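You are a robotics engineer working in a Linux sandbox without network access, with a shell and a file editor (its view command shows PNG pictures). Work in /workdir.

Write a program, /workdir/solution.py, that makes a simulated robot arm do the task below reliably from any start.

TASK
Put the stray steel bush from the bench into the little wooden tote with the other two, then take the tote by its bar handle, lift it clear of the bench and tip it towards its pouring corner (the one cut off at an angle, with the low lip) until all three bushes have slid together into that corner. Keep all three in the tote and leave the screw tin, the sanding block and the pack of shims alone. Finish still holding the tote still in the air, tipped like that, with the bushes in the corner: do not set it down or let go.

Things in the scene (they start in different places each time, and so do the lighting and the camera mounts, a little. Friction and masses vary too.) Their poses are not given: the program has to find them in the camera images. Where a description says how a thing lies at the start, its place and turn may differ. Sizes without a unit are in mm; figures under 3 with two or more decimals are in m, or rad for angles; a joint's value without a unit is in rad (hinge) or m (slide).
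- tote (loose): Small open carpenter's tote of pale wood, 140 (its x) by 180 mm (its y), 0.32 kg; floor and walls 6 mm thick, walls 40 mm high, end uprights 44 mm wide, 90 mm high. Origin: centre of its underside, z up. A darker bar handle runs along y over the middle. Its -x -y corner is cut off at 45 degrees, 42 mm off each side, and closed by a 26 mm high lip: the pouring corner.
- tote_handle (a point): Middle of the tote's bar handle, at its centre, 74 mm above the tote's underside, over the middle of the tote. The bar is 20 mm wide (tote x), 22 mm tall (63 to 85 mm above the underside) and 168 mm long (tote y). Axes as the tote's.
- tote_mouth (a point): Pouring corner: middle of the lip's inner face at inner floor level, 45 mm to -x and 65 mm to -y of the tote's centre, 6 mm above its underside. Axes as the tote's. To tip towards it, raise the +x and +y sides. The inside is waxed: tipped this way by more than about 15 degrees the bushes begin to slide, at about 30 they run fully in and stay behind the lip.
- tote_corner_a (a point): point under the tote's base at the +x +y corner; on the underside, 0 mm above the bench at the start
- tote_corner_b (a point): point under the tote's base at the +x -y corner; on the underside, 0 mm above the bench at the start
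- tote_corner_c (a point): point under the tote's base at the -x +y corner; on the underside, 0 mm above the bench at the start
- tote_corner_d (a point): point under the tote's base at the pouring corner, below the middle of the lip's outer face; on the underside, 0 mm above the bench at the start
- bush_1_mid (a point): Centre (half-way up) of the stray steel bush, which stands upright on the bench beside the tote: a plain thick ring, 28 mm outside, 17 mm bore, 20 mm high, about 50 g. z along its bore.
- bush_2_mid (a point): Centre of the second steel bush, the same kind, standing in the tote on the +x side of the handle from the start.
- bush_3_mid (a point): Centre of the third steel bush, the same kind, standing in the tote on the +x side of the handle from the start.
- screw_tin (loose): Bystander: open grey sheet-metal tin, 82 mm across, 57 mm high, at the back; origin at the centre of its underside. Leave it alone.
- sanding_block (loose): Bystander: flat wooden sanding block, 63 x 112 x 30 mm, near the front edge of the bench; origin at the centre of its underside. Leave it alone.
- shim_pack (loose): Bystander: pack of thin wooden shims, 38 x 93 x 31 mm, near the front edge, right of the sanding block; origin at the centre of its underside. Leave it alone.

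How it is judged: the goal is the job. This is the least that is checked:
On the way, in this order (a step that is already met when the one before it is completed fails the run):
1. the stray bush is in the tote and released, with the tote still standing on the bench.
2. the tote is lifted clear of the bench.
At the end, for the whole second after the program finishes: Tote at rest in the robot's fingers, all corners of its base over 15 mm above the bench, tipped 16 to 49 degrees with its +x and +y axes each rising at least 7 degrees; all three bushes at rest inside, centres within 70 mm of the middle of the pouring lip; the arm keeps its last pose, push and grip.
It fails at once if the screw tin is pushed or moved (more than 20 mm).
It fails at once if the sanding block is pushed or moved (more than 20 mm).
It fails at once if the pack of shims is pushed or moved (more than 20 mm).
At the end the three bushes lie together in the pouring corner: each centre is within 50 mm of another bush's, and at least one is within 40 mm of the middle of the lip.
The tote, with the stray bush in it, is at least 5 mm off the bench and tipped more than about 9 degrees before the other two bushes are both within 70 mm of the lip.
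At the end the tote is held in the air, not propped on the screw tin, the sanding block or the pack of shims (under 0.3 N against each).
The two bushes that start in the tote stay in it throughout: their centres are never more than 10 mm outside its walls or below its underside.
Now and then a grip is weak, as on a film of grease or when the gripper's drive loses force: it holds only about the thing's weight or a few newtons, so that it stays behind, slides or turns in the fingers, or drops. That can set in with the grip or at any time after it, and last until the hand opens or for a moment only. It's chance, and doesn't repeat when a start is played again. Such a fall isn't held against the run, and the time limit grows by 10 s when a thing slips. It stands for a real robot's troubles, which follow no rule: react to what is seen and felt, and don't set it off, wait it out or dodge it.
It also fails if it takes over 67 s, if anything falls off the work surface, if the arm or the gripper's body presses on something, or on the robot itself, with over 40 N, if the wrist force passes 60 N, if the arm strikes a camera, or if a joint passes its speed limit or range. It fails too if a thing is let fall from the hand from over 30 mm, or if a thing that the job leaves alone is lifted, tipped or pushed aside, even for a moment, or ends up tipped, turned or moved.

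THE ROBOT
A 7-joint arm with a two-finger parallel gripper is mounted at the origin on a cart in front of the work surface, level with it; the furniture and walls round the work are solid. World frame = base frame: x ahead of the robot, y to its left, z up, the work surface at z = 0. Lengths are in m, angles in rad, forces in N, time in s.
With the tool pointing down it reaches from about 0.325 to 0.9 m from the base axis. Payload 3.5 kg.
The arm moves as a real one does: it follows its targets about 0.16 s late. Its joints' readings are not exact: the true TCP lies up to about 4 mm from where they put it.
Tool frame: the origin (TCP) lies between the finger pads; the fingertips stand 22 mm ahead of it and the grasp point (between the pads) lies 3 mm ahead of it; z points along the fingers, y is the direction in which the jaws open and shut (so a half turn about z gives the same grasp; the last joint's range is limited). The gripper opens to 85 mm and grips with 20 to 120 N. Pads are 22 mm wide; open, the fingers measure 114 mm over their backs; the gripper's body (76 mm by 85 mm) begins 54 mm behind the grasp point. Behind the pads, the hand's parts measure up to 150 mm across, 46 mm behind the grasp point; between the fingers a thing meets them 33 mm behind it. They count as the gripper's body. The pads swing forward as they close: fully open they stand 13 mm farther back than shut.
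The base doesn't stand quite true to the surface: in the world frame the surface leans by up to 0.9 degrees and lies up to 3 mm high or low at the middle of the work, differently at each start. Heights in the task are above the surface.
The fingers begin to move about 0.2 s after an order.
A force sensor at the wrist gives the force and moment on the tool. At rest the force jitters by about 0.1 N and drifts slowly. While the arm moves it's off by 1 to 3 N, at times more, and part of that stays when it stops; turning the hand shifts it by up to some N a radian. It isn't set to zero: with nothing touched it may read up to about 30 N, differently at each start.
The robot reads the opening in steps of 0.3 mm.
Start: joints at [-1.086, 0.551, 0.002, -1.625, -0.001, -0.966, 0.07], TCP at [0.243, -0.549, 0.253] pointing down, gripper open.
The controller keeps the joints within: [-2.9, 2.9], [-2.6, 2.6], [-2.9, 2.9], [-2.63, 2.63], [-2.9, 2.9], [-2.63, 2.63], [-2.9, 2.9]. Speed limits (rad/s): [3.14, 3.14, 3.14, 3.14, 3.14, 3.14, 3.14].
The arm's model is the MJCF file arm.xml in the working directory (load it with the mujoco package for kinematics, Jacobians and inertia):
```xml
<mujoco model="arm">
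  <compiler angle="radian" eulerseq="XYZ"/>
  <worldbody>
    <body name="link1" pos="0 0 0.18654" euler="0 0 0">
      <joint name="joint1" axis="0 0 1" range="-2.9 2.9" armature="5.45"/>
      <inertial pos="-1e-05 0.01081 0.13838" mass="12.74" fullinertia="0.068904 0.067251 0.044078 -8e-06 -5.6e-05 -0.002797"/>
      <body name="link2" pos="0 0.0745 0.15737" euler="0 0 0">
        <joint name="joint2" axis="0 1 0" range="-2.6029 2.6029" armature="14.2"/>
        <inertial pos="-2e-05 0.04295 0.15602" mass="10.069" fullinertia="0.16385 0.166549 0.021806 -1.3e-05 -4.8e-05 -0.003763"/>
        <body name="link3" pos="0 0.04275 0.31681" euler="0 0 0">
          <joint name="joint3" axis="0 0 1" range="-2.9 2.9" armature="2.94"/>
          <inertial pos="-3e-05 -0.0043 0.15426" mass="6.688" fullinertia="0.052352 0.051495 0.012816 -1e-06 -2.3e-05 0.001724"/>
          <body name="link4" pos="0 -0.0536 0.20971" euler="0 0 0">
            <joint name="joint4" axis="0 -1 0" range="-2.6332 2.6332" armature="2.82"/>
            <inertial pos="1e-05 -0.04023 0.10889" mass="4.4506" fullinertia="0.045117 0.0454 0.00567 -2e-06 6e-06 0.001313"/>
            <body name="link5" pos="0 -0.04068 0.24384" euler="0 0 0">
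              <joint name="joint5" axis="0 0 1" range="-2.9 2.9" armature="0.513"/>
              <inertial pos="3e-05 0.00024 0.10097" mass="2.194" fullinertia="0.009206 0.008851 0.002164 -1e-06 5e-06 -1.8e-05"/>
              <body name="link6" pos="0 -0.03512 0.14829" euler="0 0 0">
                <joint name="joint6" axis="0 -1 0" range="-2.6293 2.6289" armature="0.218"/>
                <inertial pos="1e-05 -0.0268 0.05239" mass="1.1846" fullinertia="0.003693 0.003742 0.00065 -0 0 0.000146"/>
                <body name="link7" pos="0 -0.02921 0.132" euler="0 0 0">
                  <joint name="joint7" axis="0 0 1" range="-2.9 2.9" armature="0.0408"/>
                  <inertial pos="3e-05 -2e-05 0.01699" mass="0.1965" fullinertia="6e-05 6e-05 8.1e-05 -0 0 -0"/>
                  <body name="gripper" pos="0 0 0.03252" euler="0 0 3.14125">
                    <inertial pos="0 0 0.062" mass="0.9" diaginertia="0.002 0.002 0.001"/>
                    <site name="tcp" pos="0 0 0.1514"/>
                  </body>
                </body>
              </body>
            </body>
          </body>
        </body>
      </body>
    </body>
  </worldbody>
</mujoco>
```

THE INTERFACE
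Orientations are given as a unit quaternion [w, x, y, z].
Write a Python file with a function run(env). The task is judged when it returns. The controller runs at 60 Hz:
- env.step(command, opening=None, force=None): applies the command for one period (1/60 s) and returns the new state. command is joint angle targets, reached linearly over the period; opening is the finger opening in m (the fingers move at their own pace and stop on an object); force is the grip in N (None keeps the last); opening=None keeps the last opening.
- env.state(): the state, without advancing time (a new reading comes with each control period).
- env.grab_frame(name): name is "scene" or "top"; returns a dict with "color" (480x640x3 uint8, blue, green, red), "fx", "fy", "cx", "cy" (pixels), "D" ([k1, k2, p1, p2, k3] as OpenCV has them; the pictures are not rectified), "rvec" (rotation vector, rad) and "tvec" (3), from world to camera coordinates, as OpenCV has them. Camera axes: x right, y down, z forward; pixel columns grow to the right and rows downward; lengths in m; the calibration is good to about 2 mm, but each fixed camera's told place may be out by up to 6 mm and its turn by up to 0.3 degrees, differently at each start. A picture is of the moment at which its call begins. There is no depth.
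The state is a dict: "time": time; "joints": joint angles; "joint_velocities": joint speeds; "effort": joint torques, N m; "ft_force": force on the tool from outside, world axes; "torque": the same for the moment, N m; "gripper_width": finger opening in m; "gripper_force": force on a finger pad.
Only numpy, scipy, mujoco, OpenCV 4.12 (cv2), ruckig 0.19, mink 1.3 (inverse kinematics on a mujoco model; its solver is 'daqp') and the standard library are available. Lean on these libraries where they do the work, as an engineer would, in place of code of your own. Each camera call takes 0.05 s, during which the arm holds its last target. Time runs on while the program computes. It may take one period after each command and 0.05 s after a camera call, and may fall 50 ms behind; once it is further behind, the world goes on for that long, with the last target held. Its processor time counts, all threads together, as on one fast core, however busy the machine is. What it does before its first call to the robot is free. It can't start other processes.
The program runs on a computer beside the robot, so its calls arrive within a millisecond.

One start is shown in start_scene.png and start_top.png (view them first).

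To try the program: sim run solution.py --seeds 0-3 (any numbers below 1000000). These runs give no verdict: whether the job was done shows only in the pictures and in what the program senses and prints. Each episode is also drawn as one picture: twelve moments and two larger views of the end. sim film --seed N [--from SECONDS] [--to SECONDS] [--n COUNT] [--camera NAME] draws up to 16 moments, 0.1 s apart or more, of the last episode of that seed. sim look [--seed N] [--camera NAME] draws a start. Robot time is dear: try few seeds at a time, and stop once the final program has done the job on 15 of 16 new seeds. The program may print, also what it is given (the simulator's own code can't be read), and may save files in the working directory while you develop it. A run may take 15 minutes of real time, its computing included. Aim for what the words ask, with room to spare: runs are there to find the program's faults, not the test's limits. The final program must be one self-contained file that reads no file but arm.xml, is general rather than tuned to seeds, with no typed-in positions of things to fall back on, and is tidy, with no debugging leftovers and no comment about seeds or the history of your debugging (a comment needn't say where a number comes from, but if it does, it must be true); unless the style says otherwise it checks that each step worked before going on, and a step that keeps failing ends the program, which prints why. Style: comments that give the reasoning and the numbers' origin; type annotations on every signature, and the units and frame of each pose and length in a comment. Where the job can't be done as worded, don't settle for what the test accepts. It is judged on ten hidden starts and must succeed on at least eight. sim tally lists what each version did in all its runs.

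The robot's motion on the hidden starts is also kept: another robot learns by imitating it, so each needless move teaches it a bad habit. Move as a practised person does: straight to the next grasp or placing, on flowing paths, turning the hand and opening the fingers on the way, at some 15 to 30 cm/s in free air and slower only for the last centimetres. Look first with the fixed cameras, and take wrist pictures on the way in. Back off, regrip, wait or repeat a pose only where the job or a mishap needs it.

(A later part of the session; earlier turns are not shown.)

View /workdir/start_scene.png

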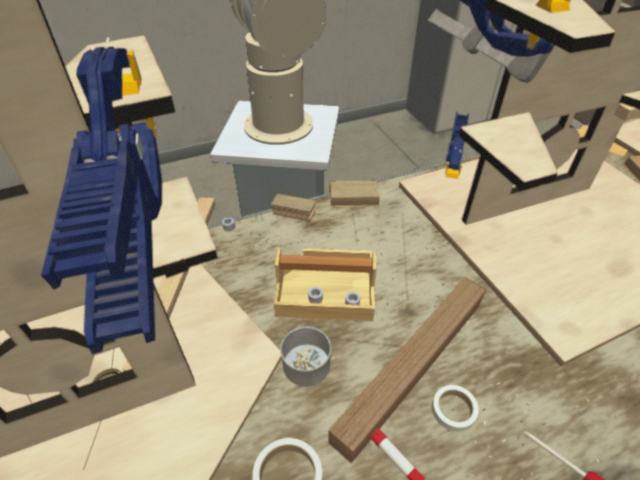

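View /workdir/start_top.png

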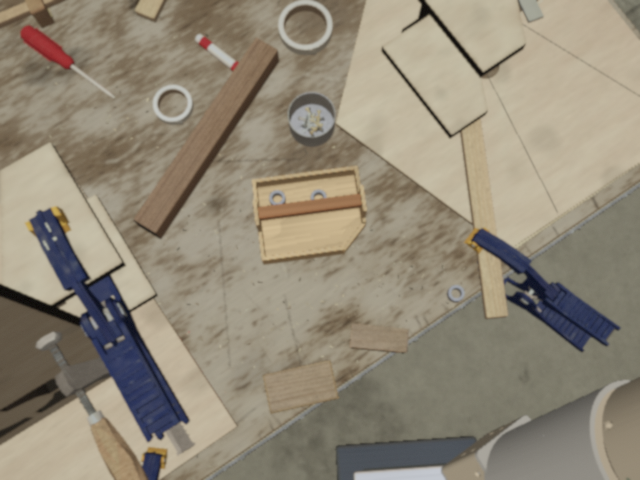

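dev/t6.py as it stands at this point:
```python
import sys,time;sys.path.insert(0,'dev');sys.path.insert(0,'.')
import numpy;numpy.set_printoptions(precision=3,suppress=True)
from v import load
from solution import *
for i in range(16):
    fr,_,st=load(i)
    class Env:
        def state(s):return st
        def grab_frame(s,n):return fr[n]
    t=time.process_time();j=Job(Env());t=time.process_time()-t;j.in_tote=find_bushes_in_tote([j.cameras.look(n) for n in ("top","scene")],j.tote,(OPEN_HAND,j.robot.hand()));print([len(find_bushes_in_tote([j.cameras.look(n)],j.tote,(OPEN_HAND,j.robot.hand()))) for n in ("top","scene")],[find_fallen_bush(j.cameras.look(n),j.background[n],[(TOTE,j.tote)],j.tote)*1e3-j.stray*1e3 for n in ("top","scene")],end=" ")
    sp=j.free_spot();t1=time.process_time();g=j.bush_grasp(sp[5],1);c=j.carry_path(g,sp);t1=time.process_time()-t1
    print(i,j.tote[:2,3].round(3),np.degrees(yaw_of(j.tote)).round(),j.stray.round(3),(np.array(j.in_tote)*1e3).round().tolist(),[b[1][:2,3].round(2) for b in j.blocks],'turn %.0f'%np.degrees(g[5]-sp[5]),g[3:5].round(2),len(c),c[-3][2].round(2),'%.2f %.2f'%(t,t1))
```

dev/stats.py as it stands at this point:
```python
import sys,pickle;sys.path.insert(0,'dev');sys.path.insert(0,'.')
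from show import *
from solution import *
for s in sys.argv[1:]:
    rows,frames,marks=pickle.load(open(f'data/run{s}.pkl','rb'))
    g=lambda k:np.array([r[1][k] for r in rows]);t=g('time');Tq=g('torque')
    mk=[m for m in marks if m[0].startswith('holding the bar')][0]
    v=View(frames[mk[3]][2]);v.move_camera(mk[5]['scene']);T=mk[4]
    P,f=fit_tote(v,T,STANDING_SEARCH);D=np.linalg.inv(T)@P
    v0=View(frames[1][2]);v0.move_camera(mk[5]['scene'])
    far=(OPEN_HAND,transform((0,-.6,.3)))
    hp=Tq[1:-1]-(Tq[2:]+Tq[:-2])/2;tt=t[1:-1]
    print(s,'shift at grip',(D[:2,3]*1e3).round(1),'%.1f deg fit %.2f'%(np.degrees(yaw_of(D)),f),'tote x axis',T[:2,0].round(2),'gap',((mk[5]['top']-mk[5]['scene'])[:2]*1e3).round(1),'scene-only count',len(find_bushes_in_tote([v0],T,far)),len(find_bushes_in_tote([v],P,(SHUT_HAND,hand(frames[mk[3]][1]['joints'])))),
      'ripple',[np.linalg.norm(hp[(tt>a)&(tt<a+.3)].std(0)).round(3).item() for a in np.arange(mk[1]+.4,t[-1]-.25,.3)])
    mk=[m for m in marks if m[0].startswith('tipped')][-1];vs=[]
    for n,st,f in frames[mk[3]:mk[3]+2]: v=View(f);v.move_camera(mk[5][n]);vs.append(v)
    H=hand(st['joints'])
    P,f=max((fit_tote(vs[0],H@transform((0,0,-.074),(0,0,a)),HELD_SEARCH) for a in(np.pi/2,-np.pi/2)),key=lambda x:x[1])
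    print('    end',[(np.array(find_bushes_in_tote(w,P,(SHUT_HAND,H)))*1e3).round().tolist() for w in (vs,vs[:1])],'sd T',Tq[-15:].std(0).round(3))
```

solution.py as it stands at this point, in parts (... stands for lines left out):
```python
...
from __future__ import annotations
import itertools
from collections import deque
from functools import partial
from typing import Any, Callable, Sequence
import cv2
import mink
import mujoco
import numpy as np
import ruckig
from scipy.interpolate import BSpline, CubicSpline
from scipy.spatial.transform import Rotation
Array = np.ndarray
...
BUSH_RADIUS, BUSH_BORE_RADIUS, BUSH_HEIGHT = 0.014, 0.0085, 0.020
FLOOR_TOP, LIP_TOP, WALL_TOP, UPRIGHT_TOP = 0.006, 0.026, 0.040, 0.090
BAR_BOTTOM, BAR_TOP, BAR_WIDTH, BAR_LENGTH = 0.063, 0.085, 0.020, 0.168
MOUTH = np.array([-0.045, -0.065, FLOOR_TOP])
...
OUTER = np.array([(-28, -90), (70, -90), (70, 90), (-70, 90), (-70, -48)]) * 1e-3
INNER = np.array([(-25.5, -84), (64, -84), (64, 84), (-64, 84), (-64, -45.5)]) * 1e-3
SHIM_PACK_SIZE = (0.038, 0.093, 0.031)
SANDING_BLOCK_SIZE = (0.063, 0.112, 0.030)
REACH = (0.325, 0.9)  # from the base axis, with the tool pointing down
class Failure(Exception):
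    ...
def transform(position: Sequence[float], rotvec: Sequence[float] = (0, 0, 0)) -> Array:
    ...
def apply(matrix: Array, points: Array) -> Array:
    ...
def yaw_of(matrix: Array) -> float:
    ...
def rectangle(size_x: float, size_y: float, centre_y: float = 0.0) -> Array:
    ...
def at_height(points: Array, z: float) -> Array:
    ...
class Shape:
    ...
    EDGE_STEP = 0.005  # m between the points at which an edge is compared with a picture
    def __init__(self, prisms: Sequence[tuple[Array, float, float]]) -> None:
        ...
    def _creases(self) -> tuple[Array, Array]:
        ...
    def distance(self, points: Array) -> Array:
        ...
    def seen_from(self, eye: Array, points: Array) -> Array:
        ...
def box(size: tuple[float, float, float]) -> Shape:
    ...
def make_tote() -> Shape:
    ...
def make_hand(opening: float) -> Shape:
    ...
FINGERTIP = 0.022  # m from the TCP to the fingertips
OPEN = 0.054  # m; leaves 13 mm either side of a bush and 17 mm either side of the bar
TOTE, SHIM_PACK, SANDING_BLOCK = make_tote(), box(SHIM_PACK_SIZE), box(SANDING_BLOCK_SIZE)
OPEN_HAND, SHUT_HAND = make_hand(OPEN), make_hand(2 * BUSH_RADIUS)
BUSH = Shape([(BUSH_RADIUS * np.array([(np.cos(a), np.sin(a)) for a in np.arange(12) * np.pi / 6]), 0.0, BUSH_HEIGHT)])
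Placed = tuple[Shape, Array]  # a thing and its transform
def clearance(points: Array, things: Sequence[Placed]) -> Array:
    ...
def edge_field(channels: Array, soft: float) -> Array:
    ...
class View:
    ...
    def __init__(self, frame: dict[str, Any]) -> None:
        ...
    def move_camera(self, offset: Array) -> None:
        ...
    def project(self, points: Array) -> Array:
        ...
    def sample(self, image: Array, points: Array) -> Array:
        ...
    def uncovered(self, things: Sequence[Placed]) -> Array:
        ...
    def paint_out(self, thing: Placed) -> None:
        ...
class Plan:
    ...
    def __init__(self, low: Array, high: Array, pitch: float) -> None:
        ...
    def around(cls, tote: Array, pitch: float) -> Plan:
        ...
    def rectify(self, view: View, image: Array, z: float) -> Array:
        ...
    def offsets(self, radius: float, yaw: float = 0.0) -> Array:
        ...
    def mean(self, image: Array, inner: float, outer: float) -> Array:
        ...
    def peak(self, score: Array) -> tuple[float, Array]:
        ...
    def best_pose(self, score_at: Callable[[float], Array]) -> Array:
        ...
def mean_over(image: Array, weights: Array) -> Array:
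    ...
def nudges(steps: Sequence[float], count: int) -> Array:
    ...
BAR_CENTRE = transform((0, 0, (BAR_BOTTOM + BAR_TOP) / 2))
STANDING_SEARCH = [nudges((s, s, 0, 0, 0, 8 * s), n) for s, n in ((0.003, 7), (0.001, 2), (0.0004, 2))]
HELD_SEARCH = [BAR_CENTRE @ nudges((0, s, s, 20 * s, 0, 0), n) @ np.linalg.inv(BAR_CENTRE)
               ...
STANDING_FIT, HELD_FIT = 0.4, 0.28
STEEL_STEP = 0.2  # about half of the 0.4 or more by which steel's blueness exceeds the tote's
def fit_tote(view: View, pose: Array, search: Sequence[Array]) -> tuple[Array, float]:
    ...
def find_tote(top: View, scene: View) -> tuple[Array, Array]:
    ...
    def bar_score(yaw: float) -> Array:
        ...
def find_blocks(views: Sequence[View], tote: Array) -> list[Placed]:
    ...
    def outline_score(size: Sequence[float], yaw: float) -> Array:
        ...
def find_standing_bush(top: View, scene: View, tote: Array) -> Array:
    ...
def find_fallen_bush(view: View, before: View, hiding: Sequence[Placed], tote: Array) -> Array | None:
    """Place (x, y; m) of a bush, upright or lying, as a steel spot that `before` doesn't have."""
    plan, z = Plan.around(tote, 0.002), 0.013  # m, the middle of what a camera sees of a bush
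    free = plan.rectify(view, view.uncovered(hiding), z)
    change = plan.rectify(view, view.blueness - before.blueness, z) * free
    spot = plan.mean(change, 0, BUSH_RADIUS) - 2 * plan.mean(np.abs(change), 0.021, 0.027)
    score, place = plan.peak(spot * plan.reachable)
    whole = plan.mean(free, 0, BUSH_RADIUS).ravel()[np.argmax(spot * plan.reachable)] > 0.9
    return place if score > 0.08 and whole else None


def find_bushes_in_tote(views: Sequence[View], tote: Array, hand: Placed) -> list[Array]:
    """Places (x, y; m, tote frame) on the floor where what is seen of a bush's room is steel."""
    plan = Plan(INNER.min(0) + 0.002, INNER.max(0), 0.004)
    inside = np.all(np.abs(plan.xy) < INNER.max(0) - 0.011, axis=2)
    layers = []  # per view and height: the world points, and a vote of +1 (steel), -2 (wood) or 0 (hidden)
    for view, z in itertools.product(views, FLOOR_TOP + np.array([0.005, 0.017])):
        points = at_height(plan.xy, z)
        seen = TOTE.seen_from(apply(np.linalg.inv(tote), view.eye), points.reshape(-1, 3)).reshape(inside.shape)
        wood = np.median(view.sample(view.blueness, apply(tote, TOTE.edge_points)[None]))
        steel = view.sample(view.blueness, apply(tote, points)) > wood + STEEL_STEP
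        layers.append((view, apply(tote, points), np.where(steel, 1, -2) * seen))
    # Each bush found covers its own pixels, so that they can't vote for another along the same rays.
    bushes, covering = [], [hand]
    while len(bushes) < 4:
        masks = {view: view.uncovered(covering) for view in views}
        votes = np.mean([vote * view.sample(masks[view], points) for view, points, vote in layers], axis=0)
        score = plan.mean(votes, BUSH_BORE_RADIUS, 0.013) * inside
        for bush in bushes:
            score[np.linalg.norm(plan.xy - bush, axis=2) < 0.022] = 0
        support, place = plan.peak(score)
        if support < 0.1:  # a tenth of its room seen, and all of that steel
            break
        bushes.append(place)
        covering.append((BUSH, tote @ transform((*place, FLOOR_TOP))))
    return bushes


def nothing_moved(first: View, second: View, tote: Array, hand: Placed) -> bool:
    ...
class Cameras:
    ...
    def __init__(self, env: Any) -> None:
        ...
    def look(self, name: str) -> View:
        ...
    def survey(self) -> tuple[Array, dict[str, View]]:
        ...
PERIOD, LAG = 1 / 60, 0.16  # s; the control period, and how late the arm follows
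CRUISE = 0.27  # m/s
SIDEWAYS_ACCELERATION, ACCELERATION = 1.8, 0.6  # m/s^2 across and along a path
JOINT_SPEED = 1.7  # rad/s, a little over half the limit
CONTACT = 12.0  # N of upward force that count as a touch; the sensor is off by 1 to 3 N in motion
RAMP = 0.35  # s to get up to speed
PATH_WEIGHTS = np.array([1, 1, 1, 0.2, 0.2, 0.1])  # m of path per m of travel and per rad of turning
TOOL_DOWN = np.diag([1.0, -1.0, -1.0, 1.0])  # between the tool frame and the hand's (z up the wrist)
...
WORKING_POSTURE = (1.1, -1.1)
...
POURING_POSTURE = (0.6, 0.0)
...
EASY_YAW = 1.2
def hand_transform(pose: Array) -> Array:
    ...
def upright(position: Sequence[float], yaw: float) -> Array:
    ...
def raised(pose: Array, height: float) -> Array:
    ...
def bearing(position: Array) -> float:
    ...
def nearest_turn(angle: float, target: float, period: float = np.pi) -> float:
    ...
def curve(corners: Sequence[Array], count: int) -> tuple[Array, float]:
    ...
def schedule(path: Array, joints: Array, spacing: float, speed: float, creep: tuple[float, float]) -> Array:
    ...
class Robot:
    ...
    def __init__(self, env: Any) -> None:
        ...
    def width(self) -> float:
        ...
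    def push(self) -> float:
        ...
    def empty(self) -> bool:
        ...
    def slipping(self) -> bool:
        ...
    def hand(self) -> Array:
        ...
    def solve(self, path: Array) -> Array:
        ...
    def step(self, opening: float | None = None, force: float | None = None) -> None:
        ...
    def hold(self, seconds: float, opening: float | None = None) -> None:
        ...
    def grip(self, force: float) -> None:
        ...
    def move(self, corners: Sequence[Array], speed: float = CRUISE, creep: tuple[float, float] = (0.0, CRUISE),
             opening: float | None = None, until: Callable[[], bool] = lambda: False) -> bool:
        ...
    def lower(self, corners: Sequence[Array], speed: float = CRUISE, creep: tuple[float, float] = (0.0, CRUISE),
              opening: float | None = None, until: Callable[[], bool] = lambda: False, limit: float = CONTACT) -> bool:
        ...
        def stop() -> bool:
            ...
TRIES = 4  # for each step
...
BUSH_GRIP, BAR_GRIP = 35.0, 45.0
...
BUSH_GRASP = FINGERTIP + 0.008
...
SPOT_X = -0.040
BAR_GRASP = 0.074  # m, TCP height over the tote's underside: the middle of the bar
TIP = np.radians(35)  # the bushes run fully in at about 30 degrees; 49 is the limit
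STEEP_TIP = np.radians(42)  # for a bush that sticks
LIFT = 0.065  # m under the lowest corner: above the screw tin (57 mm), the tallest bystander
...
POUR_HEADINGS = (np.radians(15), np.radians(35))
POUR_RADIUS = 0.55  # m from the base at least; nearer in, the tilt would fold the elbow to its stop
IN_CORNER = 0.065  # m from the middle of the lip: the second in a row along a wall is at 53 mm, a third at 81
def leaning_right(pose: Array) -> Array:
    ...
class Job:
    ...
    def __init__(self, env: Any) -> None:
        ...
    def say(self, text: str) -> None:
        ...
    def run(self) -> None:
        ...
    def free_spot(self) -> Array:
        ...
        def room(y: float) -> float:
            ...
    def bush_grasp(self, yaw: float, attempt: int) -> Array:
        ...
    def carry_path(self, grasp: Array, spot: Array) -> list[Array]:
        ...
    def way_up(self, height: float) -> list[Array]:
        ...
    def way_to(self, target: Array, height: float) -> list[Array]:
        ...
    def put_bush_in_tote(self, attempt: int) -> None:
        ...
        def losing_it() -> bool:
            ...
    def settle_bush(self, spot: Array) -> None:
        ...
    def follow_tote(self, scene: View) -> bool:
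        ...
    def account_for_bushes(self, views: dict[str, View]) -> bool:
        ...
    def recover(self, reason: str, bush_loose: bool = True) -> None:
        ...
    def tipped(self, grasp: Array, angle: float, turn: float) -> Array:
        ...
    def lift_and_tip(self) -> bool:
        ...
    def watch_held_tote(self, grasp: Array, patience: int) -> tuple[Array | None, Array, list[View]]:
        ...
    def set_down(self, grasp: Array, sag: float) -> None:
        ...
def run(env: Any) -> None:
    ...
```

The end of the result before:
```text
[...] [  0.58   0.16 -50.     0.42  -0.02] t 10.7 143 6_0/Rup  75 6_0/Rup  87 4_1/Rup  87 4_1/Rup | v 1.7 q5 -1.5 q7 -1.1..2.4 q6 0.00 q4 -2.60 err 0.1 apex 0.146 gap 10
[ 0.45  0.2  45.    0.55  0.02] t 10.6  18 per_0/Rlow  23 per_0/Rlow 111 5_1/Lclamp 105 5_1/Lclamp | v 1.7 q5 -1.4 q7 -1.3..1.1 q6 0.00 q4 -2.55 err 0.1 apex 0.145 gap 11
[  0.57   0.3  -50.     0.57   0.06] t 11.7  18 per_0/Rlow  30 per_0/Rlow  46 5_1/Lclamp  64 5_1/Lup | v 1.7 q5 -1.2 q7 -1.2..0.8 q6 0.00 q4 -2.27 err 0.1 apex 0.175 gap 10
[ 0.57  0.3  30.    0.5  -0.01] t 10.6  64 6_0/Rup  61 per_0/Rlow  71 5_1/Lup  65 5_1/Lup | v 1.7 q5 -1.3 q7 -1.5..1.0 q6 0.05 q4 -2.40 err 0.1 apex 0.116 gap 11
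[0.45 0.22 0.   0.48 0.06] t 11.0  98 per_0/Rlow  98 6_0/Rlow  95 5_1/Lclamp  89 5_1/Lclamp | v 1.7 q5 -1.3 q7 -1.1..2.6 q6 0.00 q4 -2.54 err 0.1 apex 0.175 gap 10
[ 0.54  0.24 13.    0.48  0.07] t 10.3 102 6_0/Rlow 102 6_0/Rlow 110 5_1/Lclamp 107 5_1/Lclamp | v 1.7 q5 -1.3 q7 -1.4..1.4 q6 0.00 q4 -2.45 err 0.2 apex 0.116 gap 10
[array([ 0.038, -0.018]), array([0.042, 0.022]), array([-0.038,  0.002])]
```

```bash
cd /workdir; python - <<'E'
s=open('solution.py').read()
def rep(a,b):
    global s
    assert s.count(a)==1,a
    s=s.replace(a,b)
def between(a,b,new):
    global s
    i=s.index(a);j=s.index(b,i);s=s[:i]+new+s[j:]
between("    plan, z = Plan.around(tote, 0.002)","def find_bushes_in_tote",'''    plan, z = Plan.around(tote, 0.002), 0.011  # m; its centre is 10 mm up if upright, 14 if lying
    free = plan.rectify(view, view.uncovered(hiding), z)
    change = plan.rectify(view, view.blueness - before.blueness, z) * free
    spot = plan.mean(change, 0, BUSH_RADIUS) - 2 * plan.mean(np.abs(change), 0.023, 0.029)
    score, place = plan.peak(spot * plan.reachable)
    distance = np.linalg.norm(plan.xy - place, axis=2)
    if score < 0.07 or free[distance < BUSH_RADIUS].mean() < 0.9:  # too faint, or partly hidden
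        return None
    # Seen at a slant the spot is longer than the filter, so its centroid is the better place.
    return plan.xy[(distance < 0.03) & (change > 0.5 * change[distance < BUSH_RADIUS].max())].mean(0)


''')
rep('''        wood = np.median(''','''        # Only rays that would end well inside the tote count: the bench beyond it is bluer too.
        backed = cv2.erode(1 - view.uncovered([(TOTE, tote)]), np.ones((9, 9)))
        seen = seen * view.sample(backed, apply(tote, points))
        wood = np.median(''')
open('solution.py','w').write(s)
E
export OMP_NUM_THREADS=1 OPENBLAS_NUM_THREADS=1
python dev/t6.py | cut -c1-125;python dev/stats.py 5 11 14 | cut -c1-170
```

```text
[2, 2] [array([ 1.912, -1.219]), array([ 1.955, -1.906])] 0 [0.529 0.272] -52.0 [0.466 0.102] [[38.0, -18.0], [42.0, 22.0]] [
[2, 2] [array([ 1.792, -0.774]), array([ 0.669, -0.259])] 1 [0.529 0.222] 45.0 [0.482 0.079] [[38.0, -54.0], [34.0, 54.0]] [a
[2, 2] [array([ 1.117, -0.283]), array([3.246, 2.582])] 2 [0.533 0.267] -39.0 [0.519 0.107] [[34.0, -26.0], [34.0, 50.0]] [ar
[2, 2] [array([ 1.411, -1.589]), array([ 2.492, -0.058])] 3 [0.542 0.238] 13.0 [0.478 0.069] [[42.0, -50.0], [34.0, 46.0]] [a
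[2, 2] [array([ 1.156, -1.141]), array([-7.671, -6.76 ])] 4 [0.526 0.262] -34.0 [0.498 0.013] [[34.0, 54.0], [42.0, -34.0]] [
[2, 2] [array([ 0.957, -1.06 ]), array([-3.907, -5.073])] 5 [0.533 0.296] -22.0 [0.443 0.032] [[30.0, -14.0], [38.0, 66.0]] [
[2, 2] [array([ 1.645, -0.516]), array([-0.954, -0.846])] 6 [0.513 0.292] 10.0 [0.507 0.088] [[34.0, -42.0], [42.0, 58.0]] [a
[2, 2] [array([ 1.65 , -0.062]), array([-4.099, -1.323])] 7 [0.523 0.282] -36.0 [0.428 0.057] [[34.0, 42.0], [42.0, -38.0]] [
[2, 2] [array([ 1.067, -1.75 ]), array([-7.513, -2.543])] 8 [0.506 0.267] 35.0 [0.476 0.018] [[30.0, 30.0], [30.0, -34.0]] [a
[2, 2] [array([ 3.082, -1.44 ]), array([-2.491, -1.671])] 9 [0.519 0.282] 27.0 [0.542 0.041] [[30.0, -38.0], [30.0, 58.0]] [a
[2, 2] [array([ 1.828, -1.241]), array([ 1.392, -0.862])] 10 [0.537 0.208] -33.0 [ 0.456 -0.014] [[38.0, 54.0], [34.0, -18.0]
[2, 2] [array([ 1.421, -0.968]), array([-0.573, -1.04 ])] 11 [0.455 0.252] -47.0 [0.441 0.066] [[46.0, -30.0], [42.0, 34.0]] 
[2, 2] [array([ 1.833, -1.333]), array([-6.545, -3.602])] 12 [0.526 0.265] -39.0 [ 0.435 -0.011] [[30.0, 34.0], [46.0, -22.0]
[2, 2] [array([ 1.657, -0.541]), array([-0.547,  0.26 ])] 13 [0.502 0.236] 9.0 [0.461 0.028] [[38.0, 26.0], [46.0, -30.0]] [a
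[2, 2] [array([ 2.935, -1.839]), array([-0.128, -0.576])] 14 [0.518 0.274] 48.0 [0.547 0.037] [[38.0, -34.0], [38.0, 54.0]] [
[2, 2] [array([ 1.559, -0.517]), array([-3.944,  0.241])] 15 [0.57  0.159] -21.0 [0.427 0.019] [[30.0, 50.0], [34.0, -34.0]] 
5 shift at grip [2.  0.6] 0.3 deg fit 0.56 tote x axis [ 0.93 -0.37] gap [-2.3 -2.7] scene-only count 2 3 ripple [0.031, 0.051, 0.031, 0.024, 0.13, 0.025, 0.015, 0.016, 0
    end [[[-50.0, -26.0], [-18.0, -66.0], [-42.0, -58.0]], [[-50.0, -26.0], [-18.0, -66.0], [-42.0, -58.0]]] sd T [0.006 0.006 0.006]
11 shift at grip [-0.6  0.4] 0.0 deg fit 0.49 tote x axis [ 0.68 -0.74] gap [ 6.7 -1.5] scene-only count 2 2 ripple [0.016, 0.043, 0.017, 0.017, 0.049, 0.067, 0.024, 0.02
    end [[[-50.0, -42.0], [-22.0, -70.0]], [[-50.0, -42.0], [-22.0, -70.0]]] sd T [0.015 0.011 0.01 ]
14 shift at grip [ 4.6 -0. ] -0.2 deg fit 0.48 tote x axis [0.68 0.74] gap [ 3.4 -4.9] scene-only count 2 2 ripple [0.022, 0.031, 0.016, 0.021, 0.128, 0.034]
    end [[[-30.0, -46.0], [-22.0, -70.0]], [[-30.0, -46.0], [-22.0, -70.0]]] sd T [0.008 0.008 0.006]
```

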